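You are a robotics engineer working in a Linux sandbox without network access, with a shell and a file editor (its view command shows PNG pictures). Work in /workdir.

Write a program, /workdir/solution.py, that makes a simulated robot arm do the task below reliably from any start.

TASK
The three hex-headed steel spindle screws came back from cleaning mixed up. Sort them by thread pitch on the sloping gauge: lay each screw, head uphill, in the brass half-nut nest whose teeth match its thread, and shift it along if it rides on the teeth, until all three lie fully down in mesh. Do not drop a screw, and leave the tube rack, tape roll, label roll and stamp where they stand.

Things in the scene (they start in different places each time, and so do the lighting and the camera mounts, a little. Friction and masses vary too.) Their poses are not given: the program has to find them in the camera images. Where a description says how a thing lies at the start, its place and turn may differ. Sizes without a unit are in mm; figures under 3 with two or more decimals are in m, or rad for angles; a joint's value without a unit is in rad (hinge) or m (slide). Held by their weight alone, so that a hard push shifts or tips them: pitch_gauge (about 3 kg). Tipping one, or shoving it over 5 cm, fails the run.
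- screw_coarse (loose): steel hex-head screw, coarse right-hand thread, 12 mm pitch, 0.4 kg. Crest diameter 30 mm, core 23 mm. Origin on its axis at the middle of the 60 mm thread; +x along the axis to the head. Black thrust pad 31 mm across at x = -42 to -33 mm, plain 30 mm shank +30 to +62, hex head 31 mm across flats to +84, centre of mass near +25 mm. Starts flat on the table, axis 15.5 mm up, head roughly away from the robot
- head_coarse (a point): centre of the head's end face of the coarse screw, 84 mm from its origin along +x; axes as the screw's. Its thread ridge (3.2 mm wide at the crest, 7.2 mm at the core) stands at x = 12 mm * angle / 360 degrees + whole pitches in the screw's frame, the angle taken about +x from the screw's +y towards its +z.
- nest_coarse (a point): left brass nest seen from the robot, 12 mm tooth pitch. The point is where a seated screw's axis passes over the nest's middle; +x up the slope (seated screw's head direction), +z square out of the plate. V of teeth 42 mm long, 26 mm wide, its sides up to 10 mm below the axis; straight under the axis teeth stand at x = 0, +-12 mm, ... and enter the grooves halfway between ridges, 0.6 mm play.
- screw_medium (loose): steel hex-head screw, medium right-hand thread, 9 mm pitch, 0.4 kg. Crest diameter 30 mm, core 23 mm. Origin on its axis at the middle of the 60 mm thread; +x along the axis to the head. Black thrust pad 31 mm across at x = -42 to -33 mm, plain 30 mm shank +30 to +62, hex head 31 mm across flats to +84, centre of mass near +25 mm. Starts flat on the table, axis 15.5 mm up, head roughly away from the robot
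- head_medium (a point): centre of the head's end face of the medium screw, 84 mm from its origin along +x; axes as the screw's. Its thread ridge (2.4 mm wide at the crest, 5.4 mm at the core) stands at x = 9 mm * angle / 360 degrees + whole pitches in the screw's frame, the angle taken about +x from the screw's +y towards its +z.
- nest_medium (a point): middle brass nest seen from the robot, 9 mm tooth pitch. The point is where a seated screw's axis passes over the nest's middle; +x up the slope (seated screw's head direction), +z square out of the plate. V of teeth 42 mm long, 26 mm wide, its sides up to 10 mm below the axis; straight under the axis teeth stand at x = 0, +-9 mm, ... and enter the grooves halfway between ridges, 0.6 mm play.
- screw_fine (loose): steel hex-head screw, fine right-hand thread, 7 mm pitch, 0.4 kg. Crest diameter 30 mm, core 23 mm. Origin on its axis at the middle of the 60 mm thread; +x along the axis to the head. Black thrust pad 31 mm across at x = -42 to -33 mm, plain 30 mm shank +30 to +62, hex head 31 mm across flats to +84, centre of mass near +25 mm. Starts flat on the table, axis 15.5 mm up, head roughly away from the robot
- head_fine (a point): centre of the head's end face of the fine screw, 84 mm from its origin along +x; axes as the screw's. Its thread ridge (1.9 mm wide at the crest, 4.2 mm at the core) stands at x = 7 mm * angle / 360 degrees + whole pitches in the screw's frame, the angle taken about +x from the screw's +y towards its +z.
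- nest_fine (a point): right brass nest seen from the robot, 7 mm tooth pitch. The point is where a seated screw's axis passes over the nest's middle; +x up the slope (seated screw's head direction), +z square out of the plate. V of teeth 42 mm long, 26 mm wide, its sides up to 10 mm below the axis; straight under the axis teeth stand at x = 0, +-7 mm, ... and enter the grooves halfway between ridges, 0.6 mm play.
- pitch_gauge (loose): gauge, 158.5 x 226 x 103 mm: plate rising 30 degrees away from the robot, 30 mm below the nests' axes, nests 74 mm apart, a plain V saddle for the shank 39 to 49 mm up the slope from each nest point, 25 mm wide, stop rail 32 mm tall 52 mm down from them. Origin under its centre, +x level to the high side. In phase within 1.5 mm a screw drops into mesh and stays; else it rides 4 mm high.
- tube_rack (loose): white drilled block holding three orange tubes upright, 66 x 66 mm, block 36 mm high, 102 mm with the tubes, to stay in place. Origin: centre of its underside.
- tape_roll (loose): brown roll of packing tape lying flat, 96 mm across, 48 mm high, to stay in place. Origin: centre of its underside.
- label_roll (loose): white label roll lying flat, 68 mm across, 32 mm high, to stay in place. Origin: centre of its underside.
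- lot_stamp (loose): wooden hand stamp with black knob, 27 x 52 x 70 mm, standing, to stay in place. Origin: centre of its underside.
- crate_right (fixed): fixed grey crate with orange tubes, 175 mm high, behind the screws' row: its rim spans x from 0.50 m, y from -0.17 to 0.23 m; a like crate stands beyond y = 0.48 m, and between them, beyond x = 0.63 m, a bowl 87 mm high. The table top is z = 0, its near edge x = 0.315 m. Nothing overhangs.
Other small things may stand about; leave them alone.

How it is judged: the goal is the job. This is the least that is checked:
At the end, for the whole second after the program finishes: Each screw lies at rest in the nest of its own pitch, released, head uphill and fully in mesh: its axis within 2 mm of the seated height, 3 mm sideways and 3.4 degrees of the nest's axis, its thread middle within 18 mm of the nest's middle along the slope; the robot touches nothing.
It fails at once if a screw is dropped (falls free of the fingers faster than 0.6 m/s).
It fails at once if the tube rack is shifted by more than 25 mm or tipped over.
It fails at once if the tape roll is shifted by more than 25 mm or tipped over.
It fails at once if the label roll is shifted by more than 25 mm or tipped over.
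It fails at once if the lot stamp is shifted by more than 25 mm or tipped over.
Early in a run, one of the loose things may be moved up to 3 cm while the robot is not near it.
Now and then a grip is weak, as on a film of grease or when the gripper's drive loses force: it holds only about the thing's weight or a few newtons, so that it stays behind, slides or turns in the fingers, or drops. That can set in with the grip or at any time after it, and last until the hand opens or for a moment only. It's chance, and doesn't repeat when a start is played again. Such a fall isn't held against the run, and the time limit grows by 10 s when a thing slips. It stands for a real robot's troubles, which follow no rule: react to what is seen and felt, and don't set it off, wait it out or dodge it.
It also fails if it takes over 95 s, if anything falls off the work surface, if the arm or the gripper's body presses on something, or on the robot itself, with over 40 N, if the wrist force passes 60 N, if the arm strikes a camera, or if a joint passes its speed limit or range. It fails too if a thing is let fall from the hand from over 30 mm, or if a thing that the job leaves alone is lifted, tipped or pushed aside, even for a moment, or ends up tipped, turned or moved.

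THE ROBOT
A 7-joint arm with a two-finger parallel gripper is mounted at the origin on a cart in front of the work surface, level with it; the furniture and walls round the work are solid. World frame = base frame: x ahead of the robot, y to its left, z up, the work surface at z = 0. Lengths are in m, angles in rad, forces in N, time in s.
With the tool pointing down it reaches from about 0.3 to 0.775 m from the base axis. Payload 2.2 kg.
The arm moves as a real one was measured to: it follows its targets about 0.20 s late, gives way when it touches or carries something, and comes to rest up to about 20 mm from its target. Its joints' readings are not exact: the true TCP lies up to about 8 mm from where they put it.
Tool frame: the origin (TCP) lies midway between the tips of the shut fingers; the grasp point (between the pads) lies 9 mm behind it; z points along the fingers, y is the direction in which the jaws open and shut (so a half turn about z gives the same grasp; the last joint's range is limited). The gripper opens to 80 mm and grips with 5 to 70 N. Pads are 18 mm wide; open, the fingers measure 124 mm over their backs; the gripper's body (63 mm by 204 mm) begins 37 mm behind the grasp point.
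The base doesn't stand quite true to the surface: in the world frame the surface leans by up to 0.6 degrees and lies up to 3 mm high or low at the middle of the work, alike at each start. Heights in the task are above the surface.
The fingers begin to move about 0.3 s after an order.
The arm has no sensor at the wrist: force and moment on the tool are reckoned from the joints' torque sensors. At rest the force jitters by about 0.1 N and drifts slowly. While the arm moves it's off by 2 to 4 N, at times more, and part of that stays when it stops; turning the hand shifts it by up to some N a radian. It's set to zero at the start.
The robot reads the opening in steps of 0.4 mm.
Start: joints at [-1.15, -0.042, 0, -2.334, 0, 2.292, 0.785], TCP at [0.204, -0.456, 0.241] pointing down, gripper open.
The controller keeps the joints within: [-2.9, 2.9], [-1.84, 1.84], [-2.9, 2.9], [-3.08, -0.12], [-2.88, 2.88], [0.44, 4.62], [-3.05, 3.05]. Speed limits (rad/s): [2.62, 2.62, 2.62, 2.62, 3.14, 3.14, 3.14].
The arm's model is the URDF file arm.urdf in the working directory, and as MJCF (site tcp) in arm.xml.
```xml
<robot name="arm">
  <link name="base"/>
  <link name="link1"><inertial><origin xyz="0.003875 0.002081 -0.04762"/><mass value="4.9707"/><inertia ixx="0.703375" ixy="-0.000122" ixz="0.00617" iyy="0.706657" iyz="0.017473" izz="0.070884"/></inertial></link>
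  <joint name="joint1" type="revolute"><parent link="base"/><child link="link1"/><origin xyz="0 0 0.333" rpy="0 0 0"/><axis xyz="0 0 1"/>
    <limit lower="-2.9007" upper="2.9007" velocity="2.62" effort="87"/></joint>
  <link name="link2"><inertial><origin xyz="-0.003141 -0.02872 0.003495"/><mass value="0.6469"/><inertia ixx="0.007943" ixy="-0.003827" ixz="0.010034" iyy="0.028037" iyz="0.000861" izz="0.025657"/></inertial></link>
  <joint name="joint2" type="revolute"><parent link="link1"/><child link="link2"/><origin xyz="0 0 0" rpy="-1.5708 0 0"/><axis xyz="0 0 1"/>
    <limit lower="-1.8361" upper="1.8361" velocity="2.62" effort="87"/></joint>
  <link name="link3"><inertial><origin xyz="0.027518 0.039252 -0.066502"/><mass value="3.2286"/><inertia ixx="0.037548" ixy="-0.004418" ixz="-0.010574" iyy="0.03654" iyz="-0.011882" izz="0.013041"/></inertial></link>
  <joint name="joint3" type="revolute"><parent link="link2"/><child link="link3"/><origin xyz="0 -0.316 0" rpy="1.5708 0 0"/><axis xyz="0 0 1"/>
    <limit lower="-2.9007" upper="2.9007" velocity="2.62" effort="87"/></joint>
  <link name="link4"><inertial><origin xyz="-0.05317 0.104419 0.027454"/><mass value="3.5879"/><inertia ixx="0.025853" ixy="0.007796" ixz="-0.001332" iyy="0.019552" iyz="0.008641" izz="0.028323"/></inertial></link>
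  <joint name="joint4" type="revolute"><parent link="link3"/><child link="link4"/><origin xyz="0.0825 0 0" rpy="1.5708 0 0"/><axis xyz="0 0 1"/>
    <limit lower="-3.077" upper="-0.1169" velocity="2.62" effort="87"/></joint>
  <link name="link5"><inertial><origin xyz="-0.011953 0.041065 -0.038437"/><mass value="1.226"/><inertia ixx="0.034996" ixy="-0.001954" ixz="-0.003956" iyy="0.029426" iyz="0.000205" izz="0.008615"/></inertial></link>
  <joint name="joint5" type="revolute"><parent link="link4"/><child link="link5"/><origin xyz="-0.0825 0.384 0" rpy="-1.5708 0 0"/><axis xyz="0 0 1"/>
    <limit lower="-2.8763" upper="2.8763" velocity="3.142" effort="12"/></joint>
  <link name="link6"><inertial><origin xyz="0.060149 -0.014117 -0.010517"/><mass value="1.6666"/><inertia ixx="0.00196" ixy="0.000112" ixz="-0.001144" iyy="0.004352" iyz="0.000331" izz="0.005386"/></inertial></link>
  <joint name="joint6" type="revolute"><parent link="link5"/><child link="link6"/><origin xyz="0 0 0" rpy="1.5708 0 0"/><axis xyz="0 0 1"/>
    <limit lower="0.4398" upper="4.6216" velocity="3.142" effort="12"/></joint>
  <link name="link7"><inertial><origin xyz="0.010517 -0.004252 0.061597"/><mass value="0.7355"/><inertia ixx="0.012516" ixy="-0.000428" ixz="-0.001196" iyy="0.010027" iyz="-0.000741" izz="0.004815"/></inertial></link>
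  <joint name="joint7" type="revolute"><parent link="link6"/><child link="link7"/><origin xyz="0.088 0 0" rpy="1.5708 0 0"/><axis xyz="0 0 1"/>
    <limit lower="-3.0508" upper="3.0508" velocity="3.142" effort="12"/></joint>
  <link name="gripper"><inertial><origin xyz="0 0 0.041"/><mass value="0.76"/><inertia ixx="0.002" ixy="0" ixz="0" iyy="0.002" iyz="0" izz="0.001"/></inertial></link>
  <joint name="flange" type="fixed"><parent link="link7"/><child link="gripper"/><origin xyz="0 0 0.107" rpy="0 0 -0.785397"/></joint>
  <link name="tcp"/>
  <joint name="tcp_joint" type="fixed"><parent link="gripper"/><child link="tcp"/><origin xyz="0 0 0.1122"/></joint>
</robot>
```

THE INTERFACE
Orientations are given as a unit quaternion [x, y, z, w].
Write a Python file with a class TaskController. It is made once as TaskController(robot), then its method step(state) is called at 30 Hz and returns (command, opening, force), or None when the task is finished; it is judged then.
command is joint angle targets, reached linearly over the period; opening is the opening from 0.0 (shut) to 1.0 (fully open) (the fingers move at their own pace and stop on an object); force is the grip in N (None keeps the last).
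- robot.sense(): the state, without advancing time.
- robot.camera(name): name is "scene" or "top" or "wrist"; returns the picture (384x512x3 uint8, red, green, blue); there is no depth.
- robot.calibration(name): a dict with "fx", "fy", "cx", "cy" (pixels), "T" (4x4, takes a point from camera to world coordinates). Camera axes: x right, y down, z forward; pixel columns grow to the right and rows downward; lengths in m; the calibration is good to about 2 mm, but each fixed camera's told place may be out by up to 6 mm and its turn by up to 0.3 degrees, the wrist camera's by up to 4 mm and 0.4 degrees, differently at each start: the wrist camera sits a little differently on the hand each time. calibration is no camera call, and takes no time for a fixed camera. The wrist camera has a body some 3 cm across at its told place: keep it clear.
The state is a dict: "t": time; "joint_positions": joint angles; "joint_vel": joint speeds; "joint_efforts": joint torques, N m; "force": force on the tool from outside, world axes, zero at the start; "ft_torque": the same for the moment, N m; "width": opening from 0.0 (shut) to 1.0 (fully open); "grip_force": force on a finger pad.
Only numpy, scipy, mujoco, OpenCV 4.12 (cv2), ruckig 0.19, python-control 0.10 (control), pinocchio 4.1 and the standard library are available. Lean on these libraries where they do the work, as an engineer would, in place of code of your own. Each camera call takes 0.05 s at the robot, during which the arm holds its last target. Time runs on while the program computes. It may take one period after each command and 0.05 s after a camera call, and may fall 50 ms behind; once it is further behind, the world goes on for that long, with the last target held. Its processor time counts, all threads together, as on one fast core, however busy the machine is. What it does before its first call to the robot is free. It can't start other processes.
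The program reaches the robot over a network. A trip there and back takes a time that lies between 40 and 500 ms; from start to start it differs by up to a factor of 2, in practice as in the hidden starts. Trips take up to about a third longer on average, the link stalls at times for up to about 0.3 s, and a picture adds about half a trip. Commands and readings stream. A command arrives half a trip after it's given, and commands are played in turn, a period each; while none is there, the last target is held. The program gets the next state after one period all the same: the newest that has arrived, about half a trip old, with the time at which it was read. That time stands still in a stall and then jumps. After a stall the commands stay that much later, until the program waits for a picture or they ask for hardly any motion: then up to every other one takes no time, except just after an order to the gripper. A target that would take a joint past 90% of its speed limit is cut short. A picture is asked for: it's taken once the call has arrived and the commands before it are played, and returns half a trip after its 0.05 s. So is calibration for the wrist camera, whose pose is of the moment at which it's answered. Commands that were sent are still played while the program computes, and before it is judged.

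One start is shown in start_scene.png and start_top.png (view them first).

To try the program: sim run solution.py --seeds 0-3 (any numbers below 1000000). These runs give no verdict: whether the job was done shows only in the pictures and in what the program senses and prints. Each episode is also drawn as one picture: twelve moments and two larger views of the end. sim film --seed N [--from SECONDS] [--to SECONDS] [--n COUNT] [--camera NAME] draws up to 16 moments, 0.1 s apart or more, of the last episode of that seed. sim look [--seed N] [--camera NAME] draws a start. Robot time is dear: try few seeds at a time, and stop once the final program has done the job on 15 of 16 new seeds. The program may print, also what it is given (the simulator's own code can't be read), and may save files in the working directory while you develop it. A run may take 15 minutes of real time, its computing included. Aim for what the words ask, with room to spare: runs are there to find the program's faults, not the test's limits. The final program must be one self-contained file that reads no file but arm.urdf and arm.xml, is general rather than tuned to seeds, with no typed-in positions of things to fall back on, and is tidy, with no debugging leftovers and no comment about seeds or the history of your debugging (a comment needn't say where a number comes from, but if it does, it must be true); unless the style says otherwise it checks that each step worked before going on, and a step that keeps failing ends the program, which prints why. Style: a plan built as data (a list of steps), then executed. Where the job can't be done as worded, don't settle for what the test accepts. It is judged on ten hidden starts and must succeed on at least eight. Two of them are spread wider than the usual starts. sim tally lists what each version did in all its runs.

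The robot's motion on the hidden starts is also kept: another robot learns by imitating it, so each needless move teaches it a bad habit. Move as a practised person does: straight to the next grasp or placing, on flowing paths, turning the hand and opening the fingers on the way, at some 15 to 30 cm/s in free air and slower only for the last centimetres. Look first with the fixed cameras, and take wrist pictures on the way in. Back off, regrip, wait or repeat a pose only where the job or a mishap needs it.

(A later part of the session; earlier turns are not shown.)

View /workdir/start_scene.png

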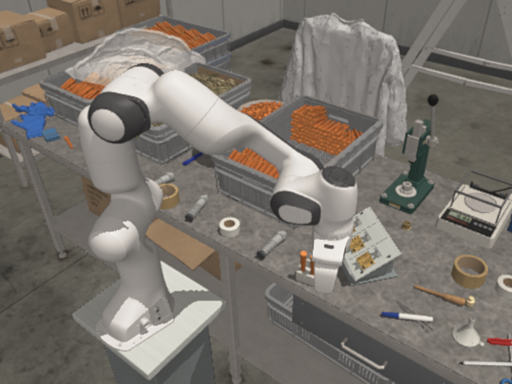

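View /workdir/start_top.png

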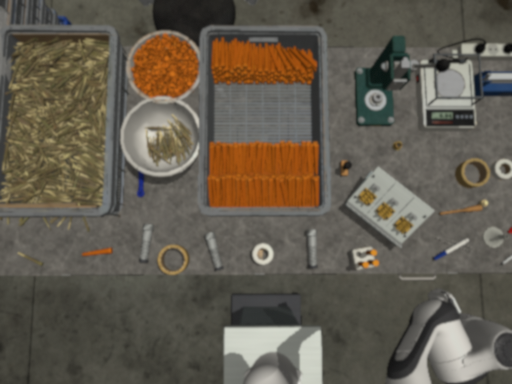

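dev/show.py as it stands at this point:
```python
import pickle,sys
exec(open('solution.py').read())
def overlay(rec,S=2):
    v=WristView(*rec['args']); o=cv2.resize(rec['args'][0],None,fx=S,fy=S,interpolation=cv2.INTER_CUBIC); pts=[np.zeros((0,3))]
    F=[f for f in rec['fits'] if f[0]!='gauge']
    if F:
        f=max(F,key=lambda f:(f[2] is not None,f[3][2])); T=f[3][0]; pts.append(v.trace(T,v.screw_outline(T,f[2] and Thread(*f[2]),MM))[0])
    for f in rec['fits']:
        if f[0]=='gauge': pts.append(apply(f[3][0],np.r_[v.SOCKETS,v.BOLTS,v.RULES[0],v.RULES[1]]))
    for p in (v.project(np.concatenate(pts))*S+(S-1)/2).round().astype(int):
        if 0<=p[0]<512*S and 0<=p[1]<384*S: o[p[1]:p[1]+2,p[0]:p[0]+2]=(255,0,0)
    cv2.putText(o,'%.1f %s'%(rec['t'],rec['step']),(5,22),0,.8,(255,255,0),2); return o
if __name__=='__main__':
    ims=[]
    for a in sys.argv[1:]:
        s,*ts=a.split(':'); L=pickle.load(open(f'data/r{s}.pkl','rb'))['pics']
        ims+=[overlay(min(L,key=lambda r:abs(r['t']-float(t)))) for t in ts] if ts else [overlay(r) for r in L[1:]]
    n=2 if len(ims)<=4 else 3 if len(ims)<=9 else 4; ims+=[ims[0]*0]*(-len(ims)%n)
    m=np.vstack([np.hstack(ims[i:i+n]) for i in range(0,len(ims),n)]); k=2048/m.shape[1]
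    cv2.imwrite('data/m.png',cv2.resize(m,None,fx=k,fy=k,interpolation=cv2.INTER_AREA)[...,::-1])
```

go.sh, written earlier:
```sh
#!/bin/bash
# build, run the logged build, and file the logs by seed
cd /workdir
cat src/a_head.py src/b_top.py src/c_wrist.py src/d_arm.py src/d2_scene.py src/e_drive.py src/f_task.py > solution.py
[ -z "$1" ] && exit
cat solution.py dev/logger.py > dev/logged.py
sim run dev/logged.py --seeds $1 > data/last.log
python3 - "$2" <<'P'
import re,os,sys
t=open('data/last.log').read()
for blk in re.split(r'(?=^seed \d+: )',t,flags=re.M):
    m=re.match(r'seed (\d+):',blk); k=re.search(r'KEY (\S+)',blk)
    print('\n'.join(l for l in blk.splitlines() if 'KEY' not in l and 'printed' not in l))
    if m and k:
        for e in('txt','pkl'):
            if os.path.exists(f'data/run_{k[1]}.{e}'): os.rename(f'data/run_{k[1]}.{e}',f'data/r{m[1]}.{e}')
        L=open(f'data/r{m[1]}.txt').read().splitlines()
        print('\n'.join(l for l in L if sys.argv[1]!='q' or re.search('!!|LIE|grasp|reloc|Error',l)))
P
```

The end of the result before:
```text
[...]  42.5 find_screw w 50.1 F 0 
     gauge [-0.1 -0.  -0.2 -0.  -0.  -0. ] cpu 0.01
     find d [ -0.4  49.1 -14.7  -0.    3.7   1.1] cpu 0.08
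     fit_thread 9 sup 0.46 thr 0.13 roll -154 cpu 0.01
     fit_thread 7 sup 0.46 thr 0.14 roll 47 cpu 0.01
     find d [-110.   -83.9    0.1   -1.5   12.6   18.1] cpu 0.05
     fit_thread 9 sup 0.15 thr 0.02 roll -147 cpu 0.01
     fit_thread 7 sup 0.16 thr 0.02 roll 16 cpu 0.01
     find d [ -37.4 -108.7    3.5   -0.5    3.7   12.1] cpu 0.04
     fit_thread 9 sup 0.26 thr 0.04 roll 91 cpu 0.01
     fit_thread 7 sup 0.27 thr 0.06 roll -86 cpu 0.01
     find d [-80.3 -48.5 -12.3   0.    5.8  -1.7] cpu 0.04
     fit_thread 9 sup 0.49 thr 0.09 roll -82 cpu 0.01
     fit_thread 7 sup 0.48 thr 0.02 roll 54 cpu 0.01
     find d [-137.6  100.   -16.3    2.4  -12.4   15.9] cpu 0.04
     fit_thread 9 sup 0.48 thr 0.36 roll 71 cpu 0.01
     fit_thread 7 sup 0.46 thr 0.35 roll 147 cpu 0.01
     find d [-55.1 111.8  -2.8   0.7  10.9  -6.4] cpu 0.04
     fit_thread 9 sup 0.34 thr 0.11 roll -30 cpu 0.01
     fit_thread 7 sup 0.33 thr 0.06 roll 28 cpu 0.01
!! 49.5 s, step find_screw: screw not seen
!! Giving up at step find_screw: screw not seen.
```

```bash
cd /workdir && cp data/r13.pkl data/v6_13.pkl; python3 - <<'E'
import pickle,cv2,numpy as np
L=pickle.load(open('data/v6_13.pkl','rb'))
p=[r for r in L['pics'] if r['step']=='find_screw'][0]['args'][0]; tops=[t for t in L['tops'] if t[0]>22]
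ims=[p,[r for r in L['pics'] if r['step']=='check_hold'][0]['args'][0],tops[0][1].astype(np.uint8),tops[1][1].astype(np.uint8)]
ims=[cv2.resize(i,None,fx=2,fy=2,interpolation=cv2.INTER_CUBIC) for i in ims]
cv2.imwrite('data/m.png',np.vstack([np.hstack(ims[:2]),np.hstack(ims[2:])])[...,::-1])
E
```

View /workdir/data/m.png

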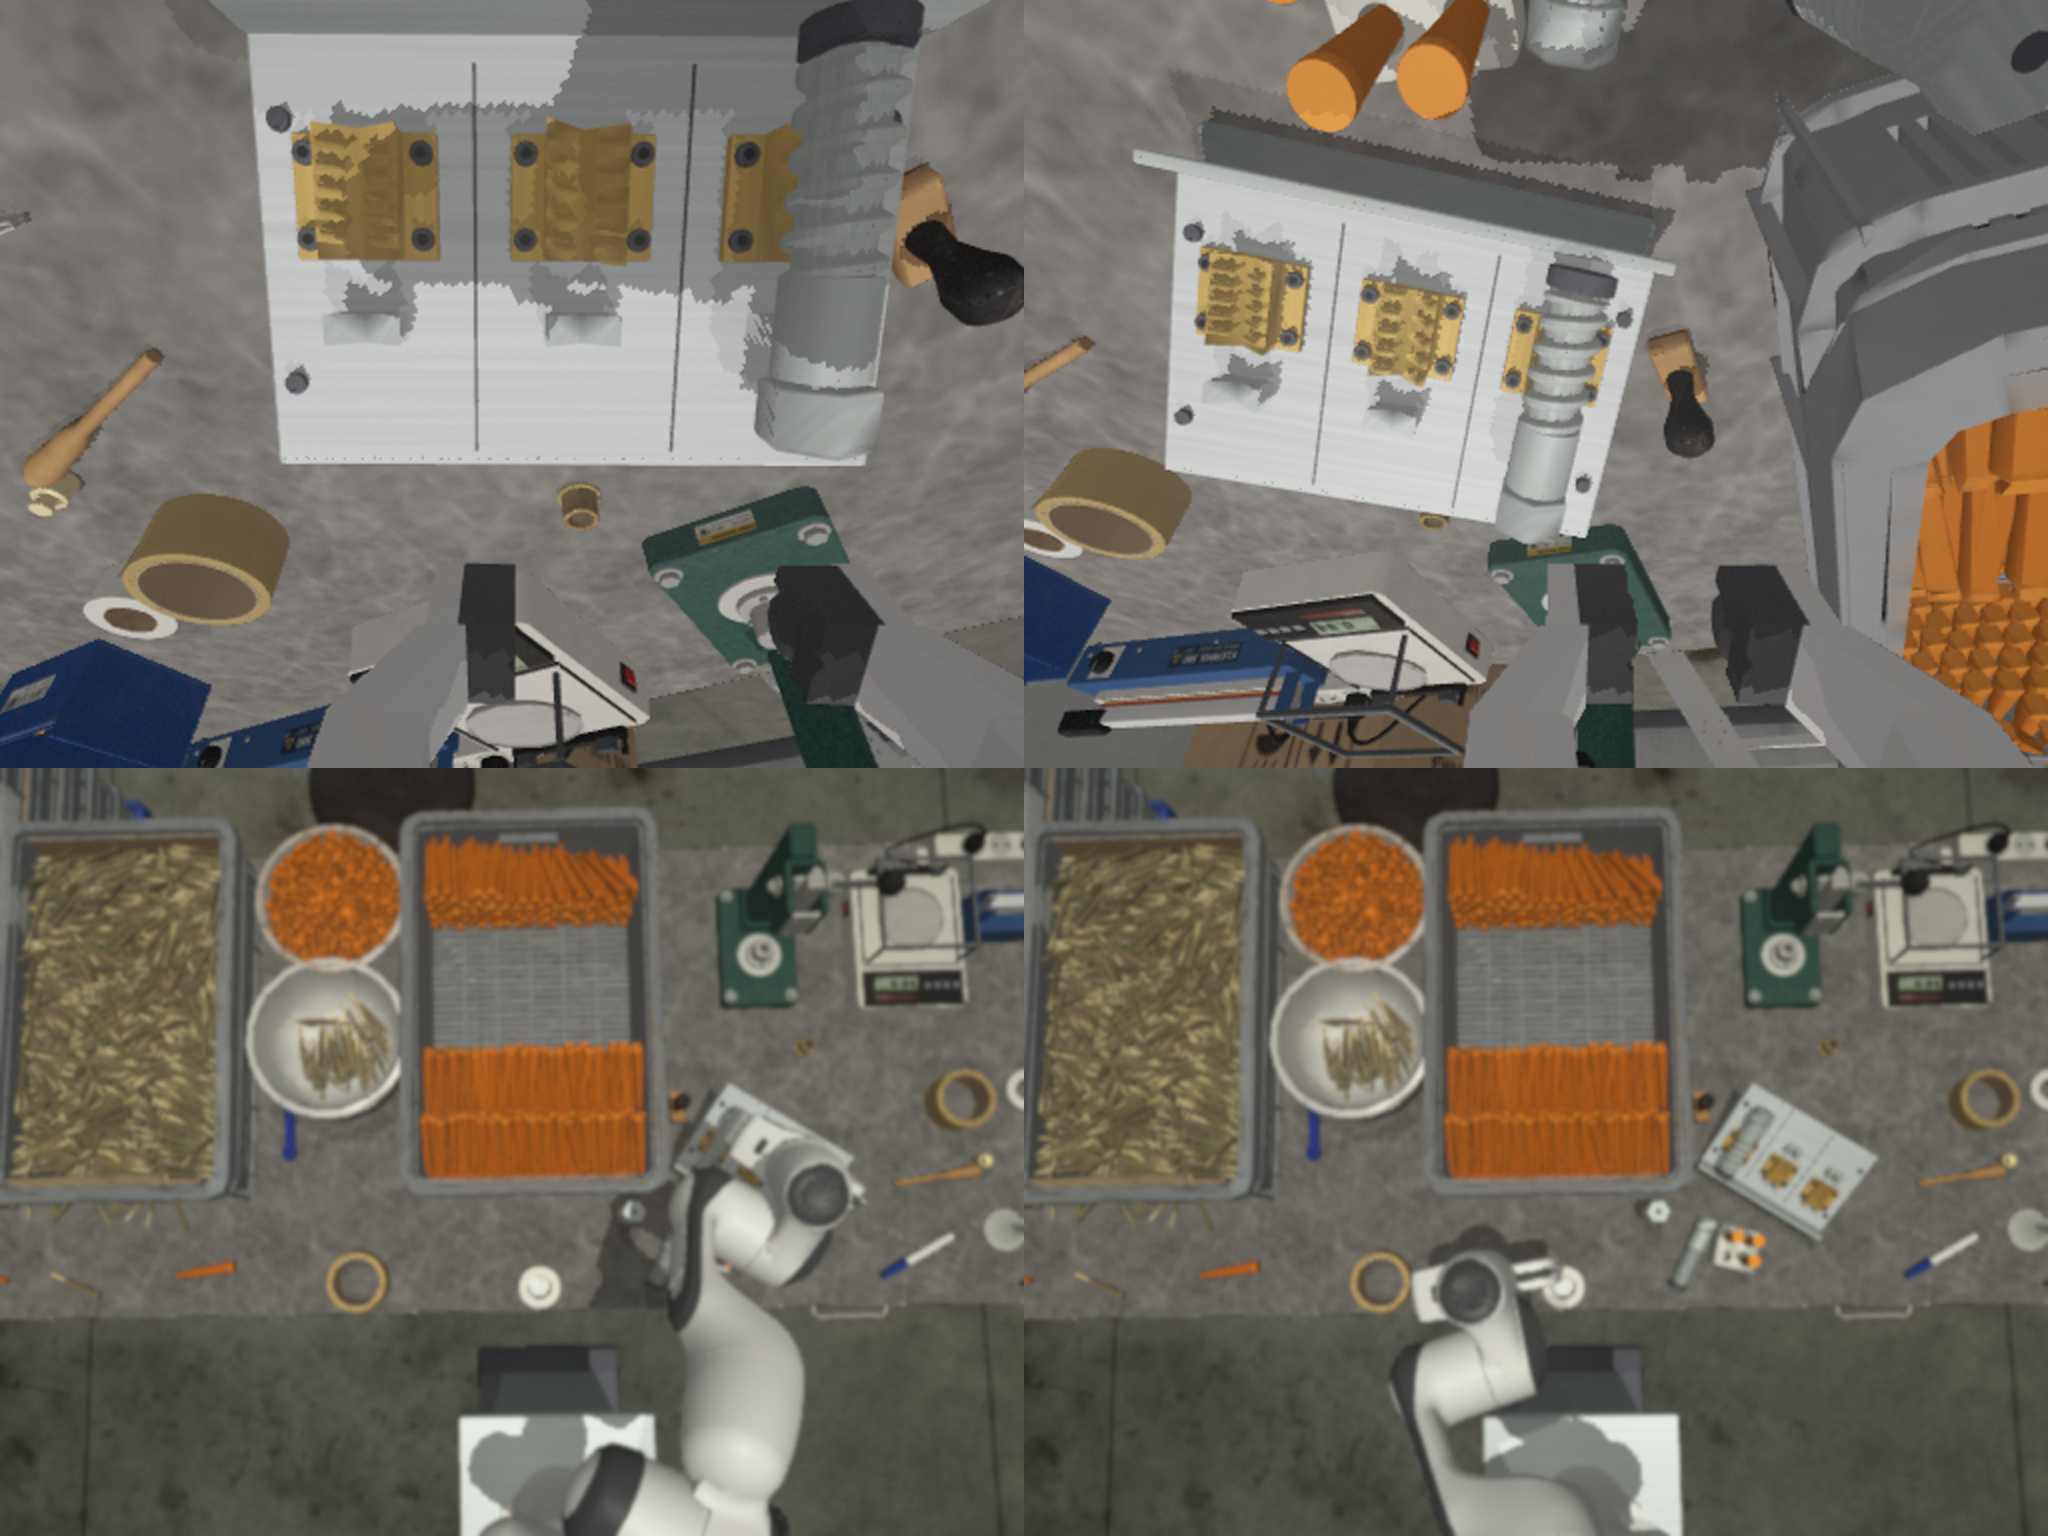

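```bash
cd /workdir && sed -i "s/'!!|LIE|grasp|reloc|Error'/'!!|LIE seen|grasp |reloc|Error|NONE|INJECT'/" dev/go.sh && dev/go.sh 16-23 q
```

```text

seed 16: ran (42.3 s, 1.98 s of it while the program computed)
  peaks (forces smoothed over 0.04 s; joint_speed as a share of its limit): {'wrist_N': 6.9, 'joint_speed': 0.56}
  4.2 grasp w 50.1 F 0 ((27, 0, 0, 0), 'medium', array([402. , -95.7]))
     LIE seen medium True [-3.1  0.  -1.2] ang [-0.   0.5] phase err -0.8
 13.6 grasp w 50.1 F 0 ((27, 18, -9, 6), 'fine', array([423., 181.]))
!! 16.5 s, step carry: screw slipped
     gauge NONE cpu 0.02
!! 20.4 s, step seat: gauge not seen
     LIE seen fine True [ 3.4 -0.1 -0.7] ang [-0.4  0. ] phase err -0.8
 31.5 grasp w 50.1 F 0 ((27, 0, 0, -6), 'coarse', array([531.1, 329.5]))
     LIE seen coarse True [-3.1  0.3 -1.9] ang [-0.4  0.4] phase err -0.4
!! All three screws lie in mesh.
seed 17: ran (35.17 s, 2.62 s of it while the program computed)
  peaks (forces smoothed over 0.04 s; joint_speed as a share of its limit): {'wrist_N': 6.45, 'joint_speed': 0.53}
  4.0 grasp w 50.1 F 0 ((27, 0, 0, 0), 'coarse', array([ 377.1, -106.2]))
     LIE seen coarse True [-3.9  0.2 -1. ] ang [-0.2  0.3] phase err -0.6
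 14.0 grasp w 50.1 F 0 ((7, 10, -9, 0), 'medium', array([503.8, 310.4]))
     gauge NONE cpu 0.01
     LIE seen medium True [-1.7  0.1 -1.7] ang [-0.4  1.3] phase err 0.4
 25.8 grasp w 50.1 F 0 ((39, 0, 18, 0), 'fine', array([404.6,  85.2]))
     LIE seen fine True [-2.6 -0.2 -0.9] ang [-0.2  0.3] phase err -0.8
!! All three screws lie in mesh.
seed 18: ran (34.74 s, 1.17 s of it while the program computed)
  peaks (forces smoothed over 0.04 s; joint_speed as a share of its limit): {'wrist_N': 6.48, 'joint_speed': 0.44}
  4.3 grasp w 50.1 F 0 ((39, 0, -9, 0), 'coarse', array([401.5, -81.7]))
     LIE seen coarse True [-3.4  0.3 -1.5] ang [-0.3  0.5] phase err -0.5
 13.6 grasp w 50.1 F 0 ((27, 0, 0, 0), 'fine', array([396.9, 193. ]))
     LIE seen fine True [-2.3  0.  -1.6] ang [-0.1  0.5] phase err -0.5
 24.9 grasp w 50.1 F 0 ((17, -12, 0, -6), 'medium', array([522.9, 312.3]))
     LIE seen medium True [-2.7  0.2 -1.5] ang [-0.2  0.5] phase err -0.4
!! All three screws lie in mesh.
seed 19: ran (34.0 s, 1.28 s of it while the program computed)
  peaks (forces smoothed over 0.04 s; joint_speed as a share of its limit): {'wrist_N': 6.63, 'joint_speed': 0.45}
  4.0 grasp w 50.1 F 0 ((27, 0, 0, 0), 'fine', array([388.4, 174.4]))
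     LIE seen fine True [-2.3  0.1 -1.6] ang [-0.2  0.1] phase err -0.4
 15.5 grasp w 50.1 F 0 ((51, 0, 0, 0), 'coarse', array([395. , 447.9]))
     LIE seen coarse True [-3.5  0.1 -1.1] ang [-0.1 -0.4] phase err -0.6
 25.8 grasp w 50.1 F 0 ((27, 0, -9, 0), 'medium', array([ 354.7, -166.2]))
     LIE seen medium True [-2.9  0.  -1.4] ang [-0.1  0.3] phase err -0.5
!! All three screws lie in mesh.
seed 20: ran (40.03 s, 2.1 s of it while the program computed)
  peaks (forces smoothed over 0.04 s; joint_speed as a share of its limit): {'wrist_N': 6.46, 'joint_speed': 0.5}
  3.9 grasp w 50.1 F 0 ((27, 0, 0, 0), 'medium', array([401. , -71.3]))
     LIE seen medium True [-3.1  0.5 -1.3] ang [-0.3  0.6] phase err -0.7
 12.9 grasp w 50.1 F 0 ((27, 0, 0, 6), 'coarse', array([399.3, 190.5]))
     LIE seen coarse True [-3.7  0.2 -1.7] ang [-0.1  0.2] phase err -0.6
     reloc ((-43, 22, -18, -6), array([530. , 326.9]), 31, 0.012) cpu 0.42
!! 28.0 s, step make_room: screw moved
 30.0 grasp w 50.1 F 0 ((27, 0, 0, -6), 'fine', array([529.1, 325.7]))
     LIE seen fine True [-2.5  0.9 -1.8] ang [-0.5  0.5] phase err -0.9
!! All three screws lie in mesh.
seed 21: ran (63.98 s, 5.77 s of it while the program computed)
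  peaks (forces smoothed over 0.04 s; joint_speed as a share of its limit): {'wrist_N': 6.22, 'joint_speed': 0.49}
  4.2 grasp w 50.1 F 0 ((27, 0, 0, 0), 'medium', array([401.9, 100.3]))
     LIE seen medium True [-3.   0.  -1.4] ang [-0.1  0.2] phase err -0.6
 13.1 grasp w 50.1 F 0 ((39, 0, 0, 0), 'coarse', array([ 405.3, -162. ]))
     LIE seen coarse True [-3.3  0.1 -2. ] ang [-0.2  0.2] phase err -0.4
!! 24.6 s, step identify: screw not seen
!! 37.9 s, step identify: screw not seen
!! 51.2 s, step identify: screw not seen
!! 62.4 s, step identify: screw not seen
!! Giving up at step identify: screw not seen.
seed 22: ran (38.83 s, 1.97 s of it while the program computed)
  peaks (forces smoothed over 0.04 s; joint_speed as a share of its limit): {'wrist_N': 6.69, 'joint_speed': 0.48}
  4.2 grasp w 50.1 F 0 ((27, 0, 0, 0), 'fine', array([ 380.4, -108.3]))
     LIE seen fine True [-2.4  0.2 -1.2] ang [-0.3  0.3] phase err -0.6
 15.0 grasp w 50.1 F 0 ((27, 0, 0, -6), 'medium', array([406.7, 448.1]))
     LIE seen medium True [-2.7  0.3 -1.5] ang [-0.2  0.2] phase err 0.0
 27.0 grasp w 50.1 F 0 ((51, 10, -18, 6), 'coarse', array([416.9, 261.2]))
!! 31.1 s, step carry: screw slipped
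     LIE seen coarse True [-3.6  0.1 -1.4] ang [-0.2  0.2] phase err -0.5
!! All three screws lie in mesh.
seed 23: ran (33.59 s, 1.2 s of it while the program computed)
  peaks (forces smoothed over 0.04 s; joint_speed as a share of its limit): {'wrist_N': 6.65, 'joint_speed': 0.45}
seed 16 drawn, picture: /workdir/pics/film_46_16.png
seed 17 drawn, picture: /workdir/pics/film_46_17.png
seed 18 drawn, picture: /workdir/pics/film_46_18.png
seed 19 drawn, picture: /workdir/pics/film_46_19.png
seed 20 drawn, picture: /workdir/pics/film_46_20.png
seed 21 drawn, picture: /workdir/pics/film_46_21.png
seed 22 drawn, picture: /workdir/pics/film_46_22.png
seed 23 drawn, picture: /workdir/pics/film_46_23.png
8 run
  4.2 grasp w 50.1 F 0 ((27, 0, 0, 0), 'fine', array([399.3, 128.9]))
     LIE seen fine True [-2.3  0.1 -1.8] ang [0.  0.5] phase err -0.5
 15.5 grasp w 50.1 F 0 ((27, 0, 0, -6), 'medium', array([493.1, 343.1]))
     LIE seen medium True [-2.9  0.1 -1.3] ang [-0.1  0.5] phase err -0.7
 25.6 grasp w 50.1 F 0 ((27, 0, -9, -6), 'coarse', array([ 414.6, -187.5]))
     LIE seen coarse True [-3.3  0.  -1. ] ang [-0.   0.7] phase err -0.7
!! All three screws lie in mesh.
```

```bash
cd /workdir && for i in $(seq 16 23); do cp data/r$i.pkl data/v7_$i.pkl; done; sed -n '/ 2[0-9]\.[0-9] approach/,$p' data/r21.txt | head -70; sed -n '/13.6 grasp/,/release/p' data/r16.txt;  sed -n '/27.0 grasp/,/release/p' data/r22.txt; python3 dev/show.py 21:24.6:37.9 16:20.4 17:21.5
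```

View /workdir/data/m.png

View /workdir/pics/film_46_21.png

```text
 13.6 grasp w 50.1 F 0 ((27, 18, -9, 6), 'fine', array([423., 181.]))
 15.8 check_grip w 29.3 F 66 
     fit_held 7 sup 0.89 thr 0.86 d [-0.1 -0.5 -1.3  0.6 -1.1  1.2] cpu 0.02
 16.0 carry w 29.3 F 72 
!! 16.5 s, step carry: screw slipped
 16.5 check_hold w 28.5 F 68 
     fit_thread 7 sup 0.35 thr 0.45 roll 49 cpu 0.01
     fit_thread 7 sup 0.29 thr 0.36 roll 152 cpu 0.01
     fit_held 7 sup 0.87 thr 0.83 d [-2.1  0.4  0.7  0.4 -0.5  9.9] cpu 0.12
 16.7 carry w 28.5 F 68 
 20.2 seat w 28.5 F 68 
     fit_held 7 sup 0.84 thr 0.76 d [ 0.1 -0.2 -0.3 -0.6 -0.5  0.3] cpu 0.02
     gauge NONE cpu 0.02
!! 20.4 s, step seat: gauge not seen
 20.4 find_gauge w 28.5 F 68 
 22.9 carry w 28.5 F 68 
 25.4 seat w 28.5 F 68 
     fit_thread 7 sup 0.79 thr 0.68 roll -58 cpu 0.01
     fit_held 7 sup 0.79 thr 0.68 d [  1.2  -0.7  -0.   48.2   2.7 -15.4] cpu 0.17
     gauge [-0.2 -0.6  0.8  0.3  0.   0.5] cpu 0.02
 26.7 release w 28.5 F 68 
 27.0 grasp w 50.1 F 0 ((51, 10, -18, 6), 'coarse', array([416.9, 261.2]))
 29.8 check_grip w 35.9 F 57 
     fit_thread 12 sup 0.84 thr 0.72 roll 4 cpu 0.01
     fit_held 12 sup 0.86 thr 0.75 d [  0.2  -2.2  -1.9  71.6 -23.2 -11.7] cpu 0.06
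 30.0 carry w 35.5 F 57 
!! 31.1 s, step carry: screw slipped
 31.1 check_hold w 30.8 F 83 
     fit_thread 12 sup 0.23 thr 0.00 roll -0 cpu 0.01
     fit_held 12 sup 0.80 thr 0.70 d [15.5 -0.7 -0.9 -0.8 -9.4 13.4] cpu 0.32
 31.4 carry w 30.8 F 83 
 34.9 seat w 30.8 F 83 
     fit_held 12 sup 0.84 thr 0.72 d [ 0.2  0.1  0.3  0.5  0.8 -0.2] cpu 0.02
     gauge [ 0.2 -0.1  0.5  0.2  0.   0. ] cpu 0.01
 36.0 release w 30.8 F 83
```

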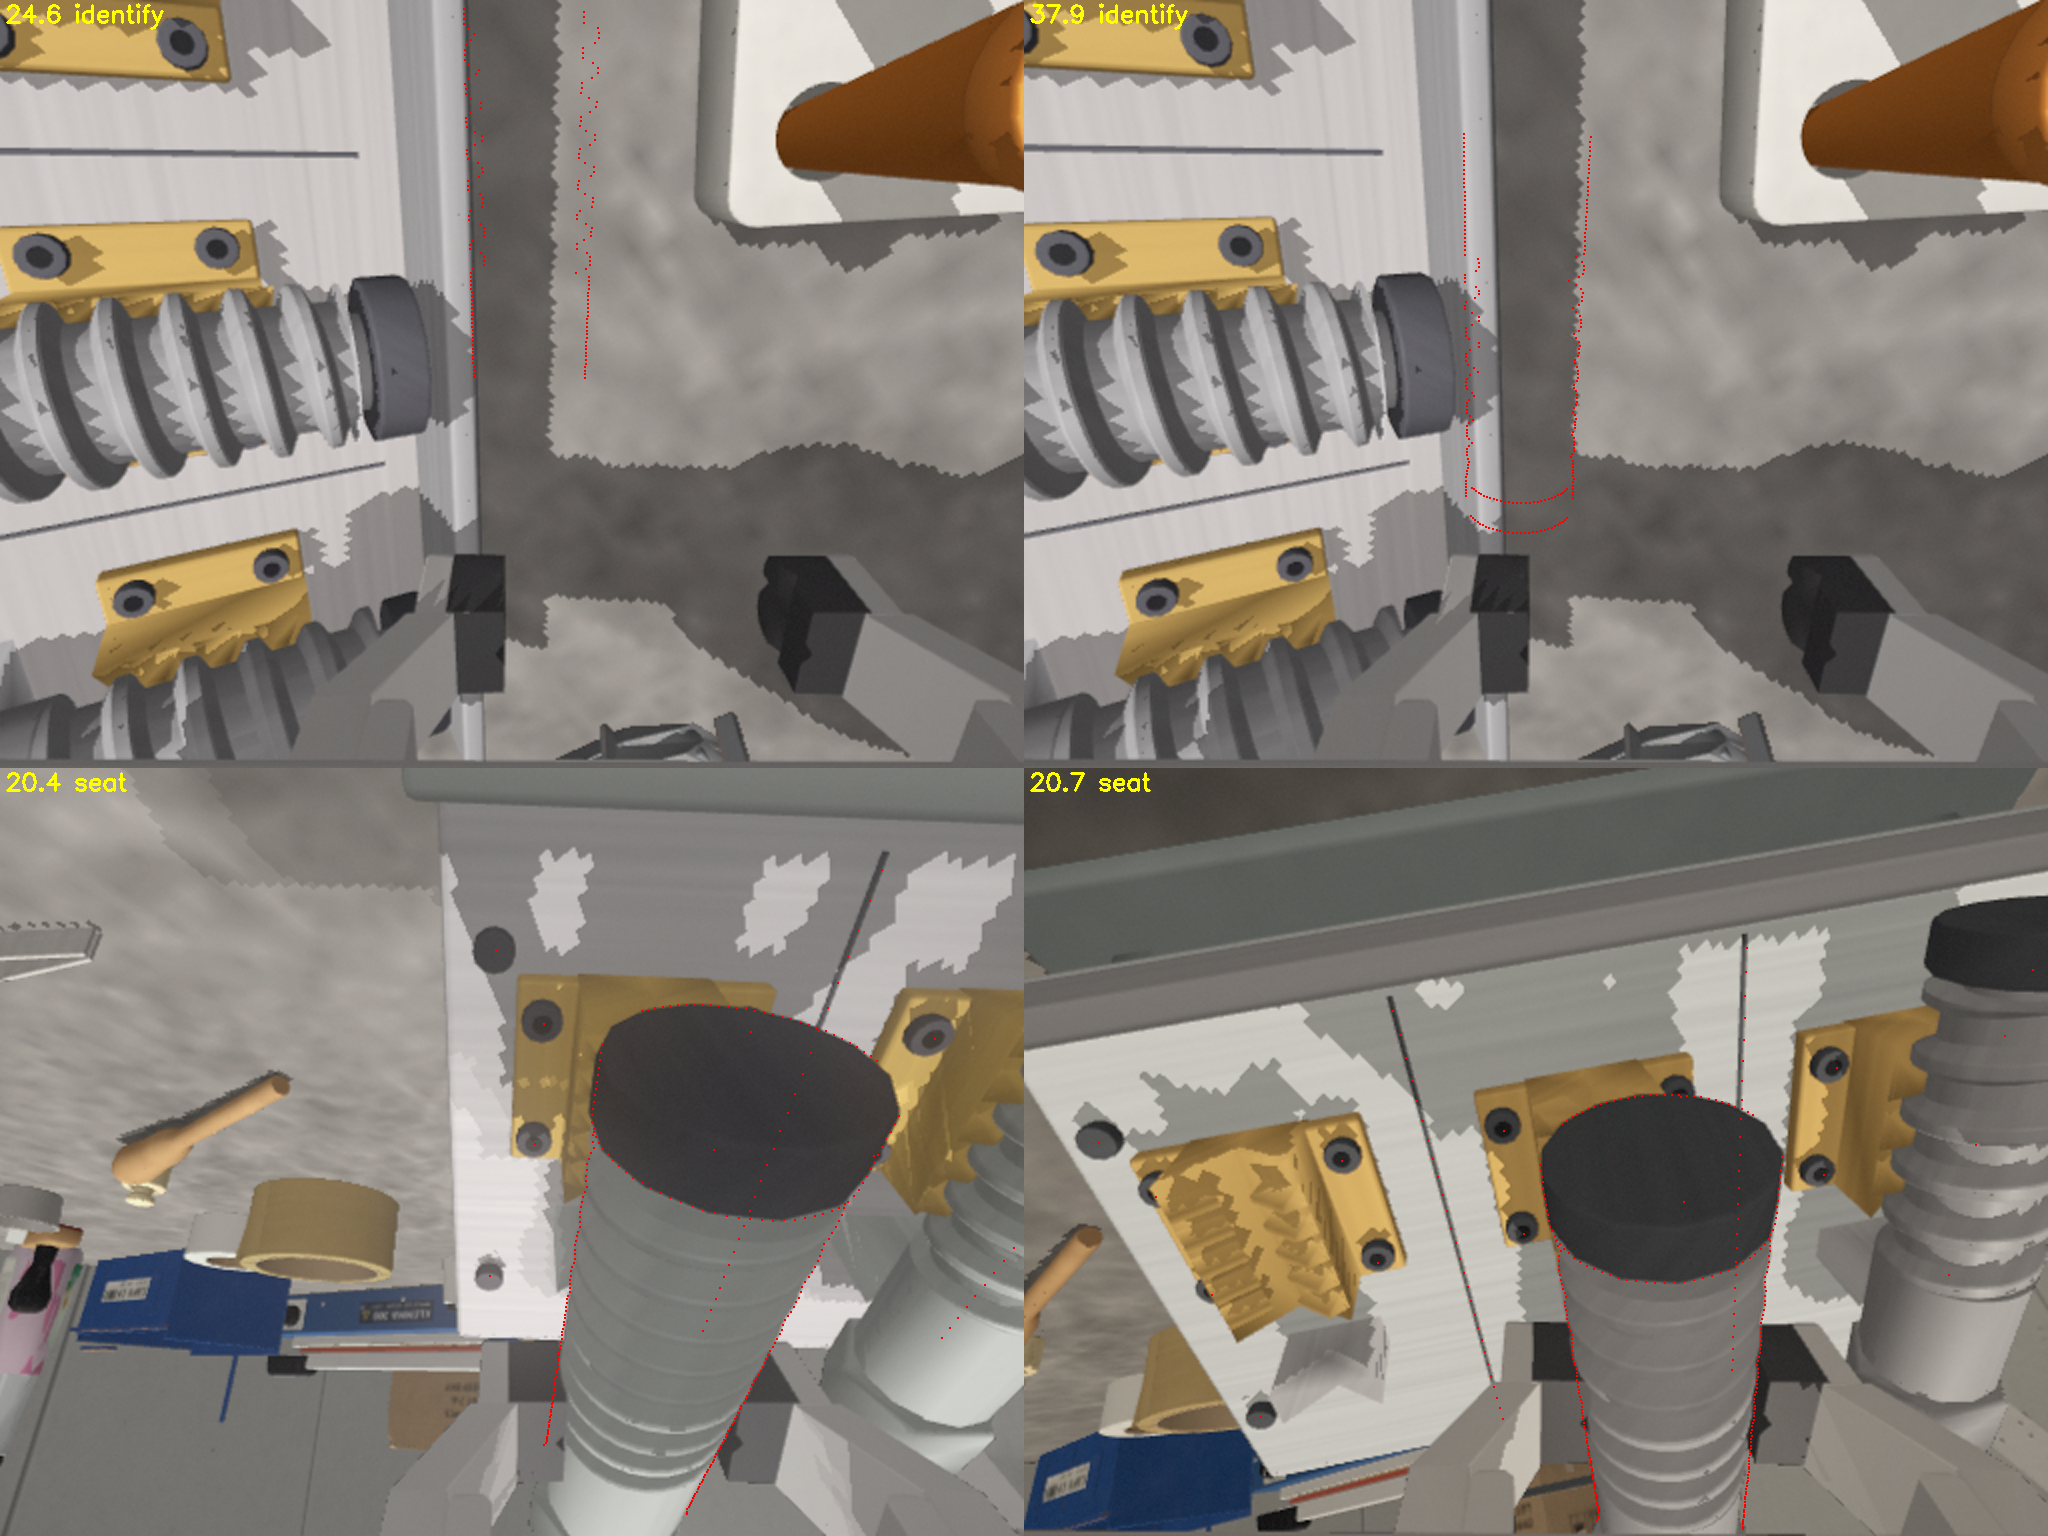

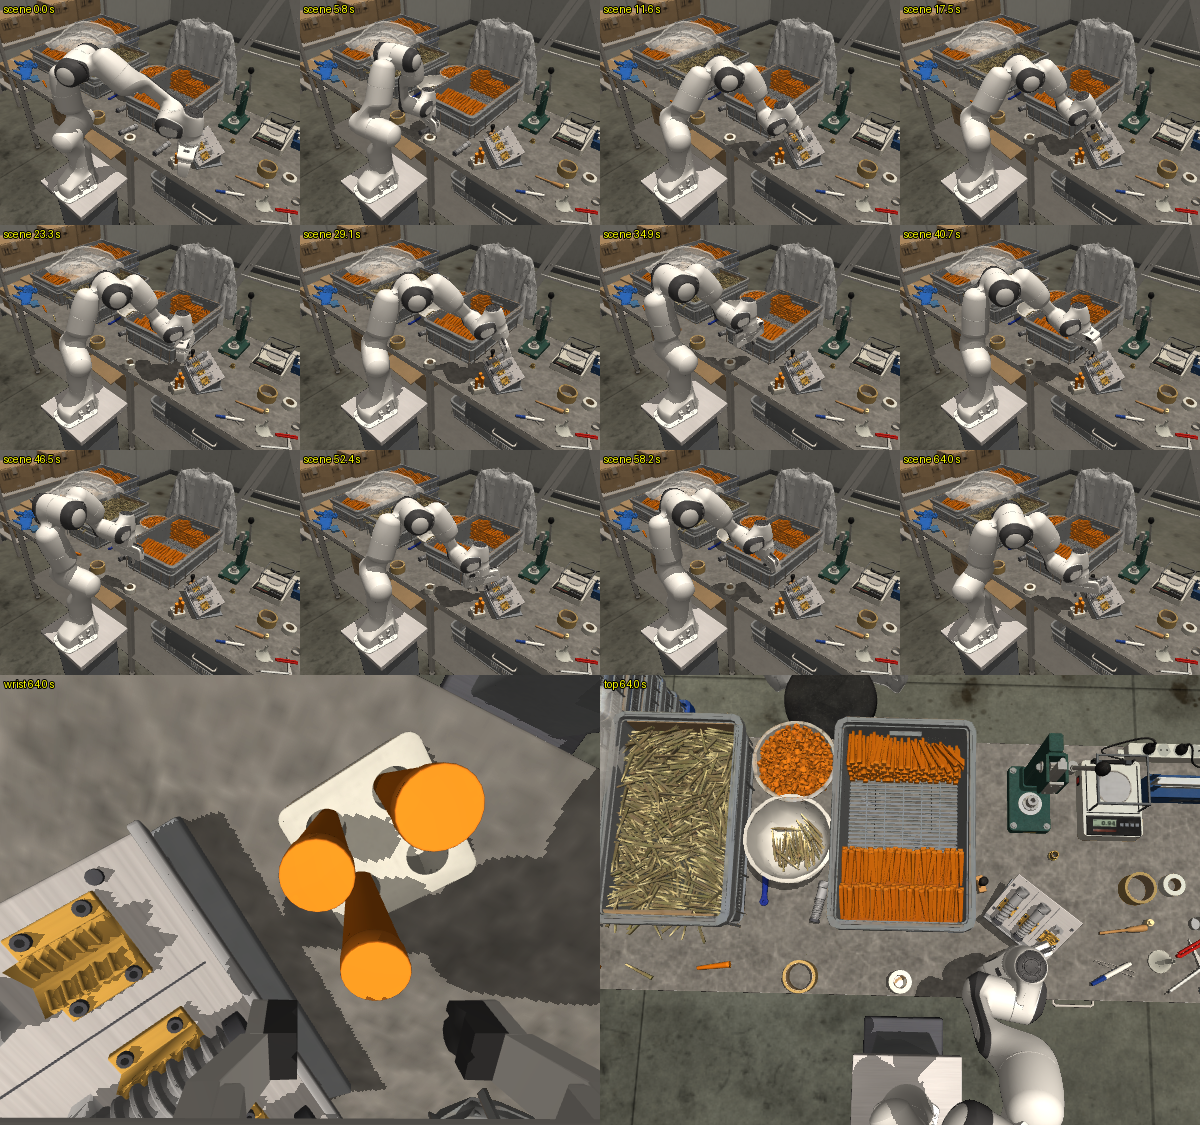

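```bash
cd /workdir && cat dev/probe0.py; cat dev/t_top.py; python3 -c "
import pickle,numpy as np
d=pickle.load(open('data/start_000.pkl','rb')); print(d.keys()); np.set_printoptions(precision=3,suppress=True); print(d['top'][1]); print(d['scene'][1])"
```

```text
import numpy as np, pickle
class TaskController:
    def __init__(s, robot):
        d={'st':robot.sense()}
        for c in ("top","wrist"): d[c]=(robot.camera(c),robot.calibration(c))
        k='%.5f'%d['top'][1]['T'][0,3]; print(k, robot.sense()['t'])
        pickle.dump(d,open(f'data/s_{k}.pkl','wb'))
    def step(s,st): return None
import pickle,glob,time,sys
exec(open('src/a_head.py').read()+open('src/b_top.py').read())
np.set_printoptions(precision=3,suppress=True,linewidth=150)
ims=[]
for f in sorted(glob.glob('data/start_*'))[int(sys.argv[1]):int(sys.argv[2])]:
    d=pickle.load(open(f,'rb')); im,c=d['top']; t0=time.process_time()
    v=View(im,c,c['T']); t=TopView(v,[]); XY=t.XY
    g=t.gauge(); row=(XY[...,0]<.62)&(XY[...,1]>-.5)&(XY[...,1]<.62)
    row&=box_distance(apply(inv(g),np.dstack([XY,XY[...,0]*0+.05])),(-.06,-.115,-1),(.09,.115,1))>0
    tp=t.roll('tape',row); lb=t.roll('label',row); tb=t.tubes(row)
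    for p,r in((tp,.055),(lb,.04),(tb.mean(0),.05)): row&=np.linalg.norm(XY-p,axis=-1)>r
    sc=t.screws(row)
    print(f[-7:-4],'%.3f'%(time.process_time()-t0),g[:2,3],round(heading(g)/DEG),np.sort(np.linalg.norm(tb-np.roll(tb,1,0),axis=1)),[(round(float(s),2),round(heading(T)/DEG)) for s,T in sc])
    S=2.4; o=cv2.resize(im,None,fx=S,fy=S,interpolation=cv2.INTER_CUBIC); P=lambda p:((v.project(np.array(p))+.5)*S-.5).round().astype(int)
    for y in(-.074,0,.074): cv2.line(o,*P(apply(g,np.array([[-.021,y,-.02],[.044,y,-.02]]))),(255,0,0),1)
    for p,(r,h) in((tp,ROLLS['tape']),(lb,ROLLS['label'])): a=np.linspace(0,6.28,30); cv2.polylines(o,[P(np.c_[p[0]+r*np.cos(a),p[1]+r*np.sin(a),a*0+h])],1,(0,255,0))
    for p in tb: cv2.circle(o,P([*p,.102]),2,(0,0,255),-1)
    for k,(s,T) in enumerate(sc): e=P(screw_ends(T)); cv2.line(o,*e,(255,0,0) if k<3 else (255,255,0)); cv2.circle(o,e[1],3,(255,0,0))
    ims.append(o[370:680,260:1060][::1,::1])
ims+=[ims[0]*0]*(-len(ims)%3)
cv2.imwrite('data/m.png',np.vstack([np.hstack(ims[i:i+3]) for i in range(0,len(ims),3)])[...,::-1])
dict_keys(['st', 'top', 'wrist'])
{'fx': 409.68147065999835, 'fy': 409.68147065999835, 'cx': 259.2927972970845, 'cy': 196.01228376418686, 'T': array([[ 0.003, -0.992,  0.124,  0.429],
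       [-1.   , -0.002,  0.004,  0.054],
       [-0.004, -0.124, -0.992,  1.38 ],
       [ 0.   ,  0.   ,  0.   ,  1.   ]])}
Traceback (most recent call last):
  File "<string>", line 3, in <module>
    d=pickle.load(open('data/start_000.pkl','rb')); print(d.keys()); np.set_printoptions(precision=3,suppress=True); print(d['top'][1]); print(d['scene'][1])
                                                                                                                                               ~^^^^^^^^^
KeyError: 'scene'
```

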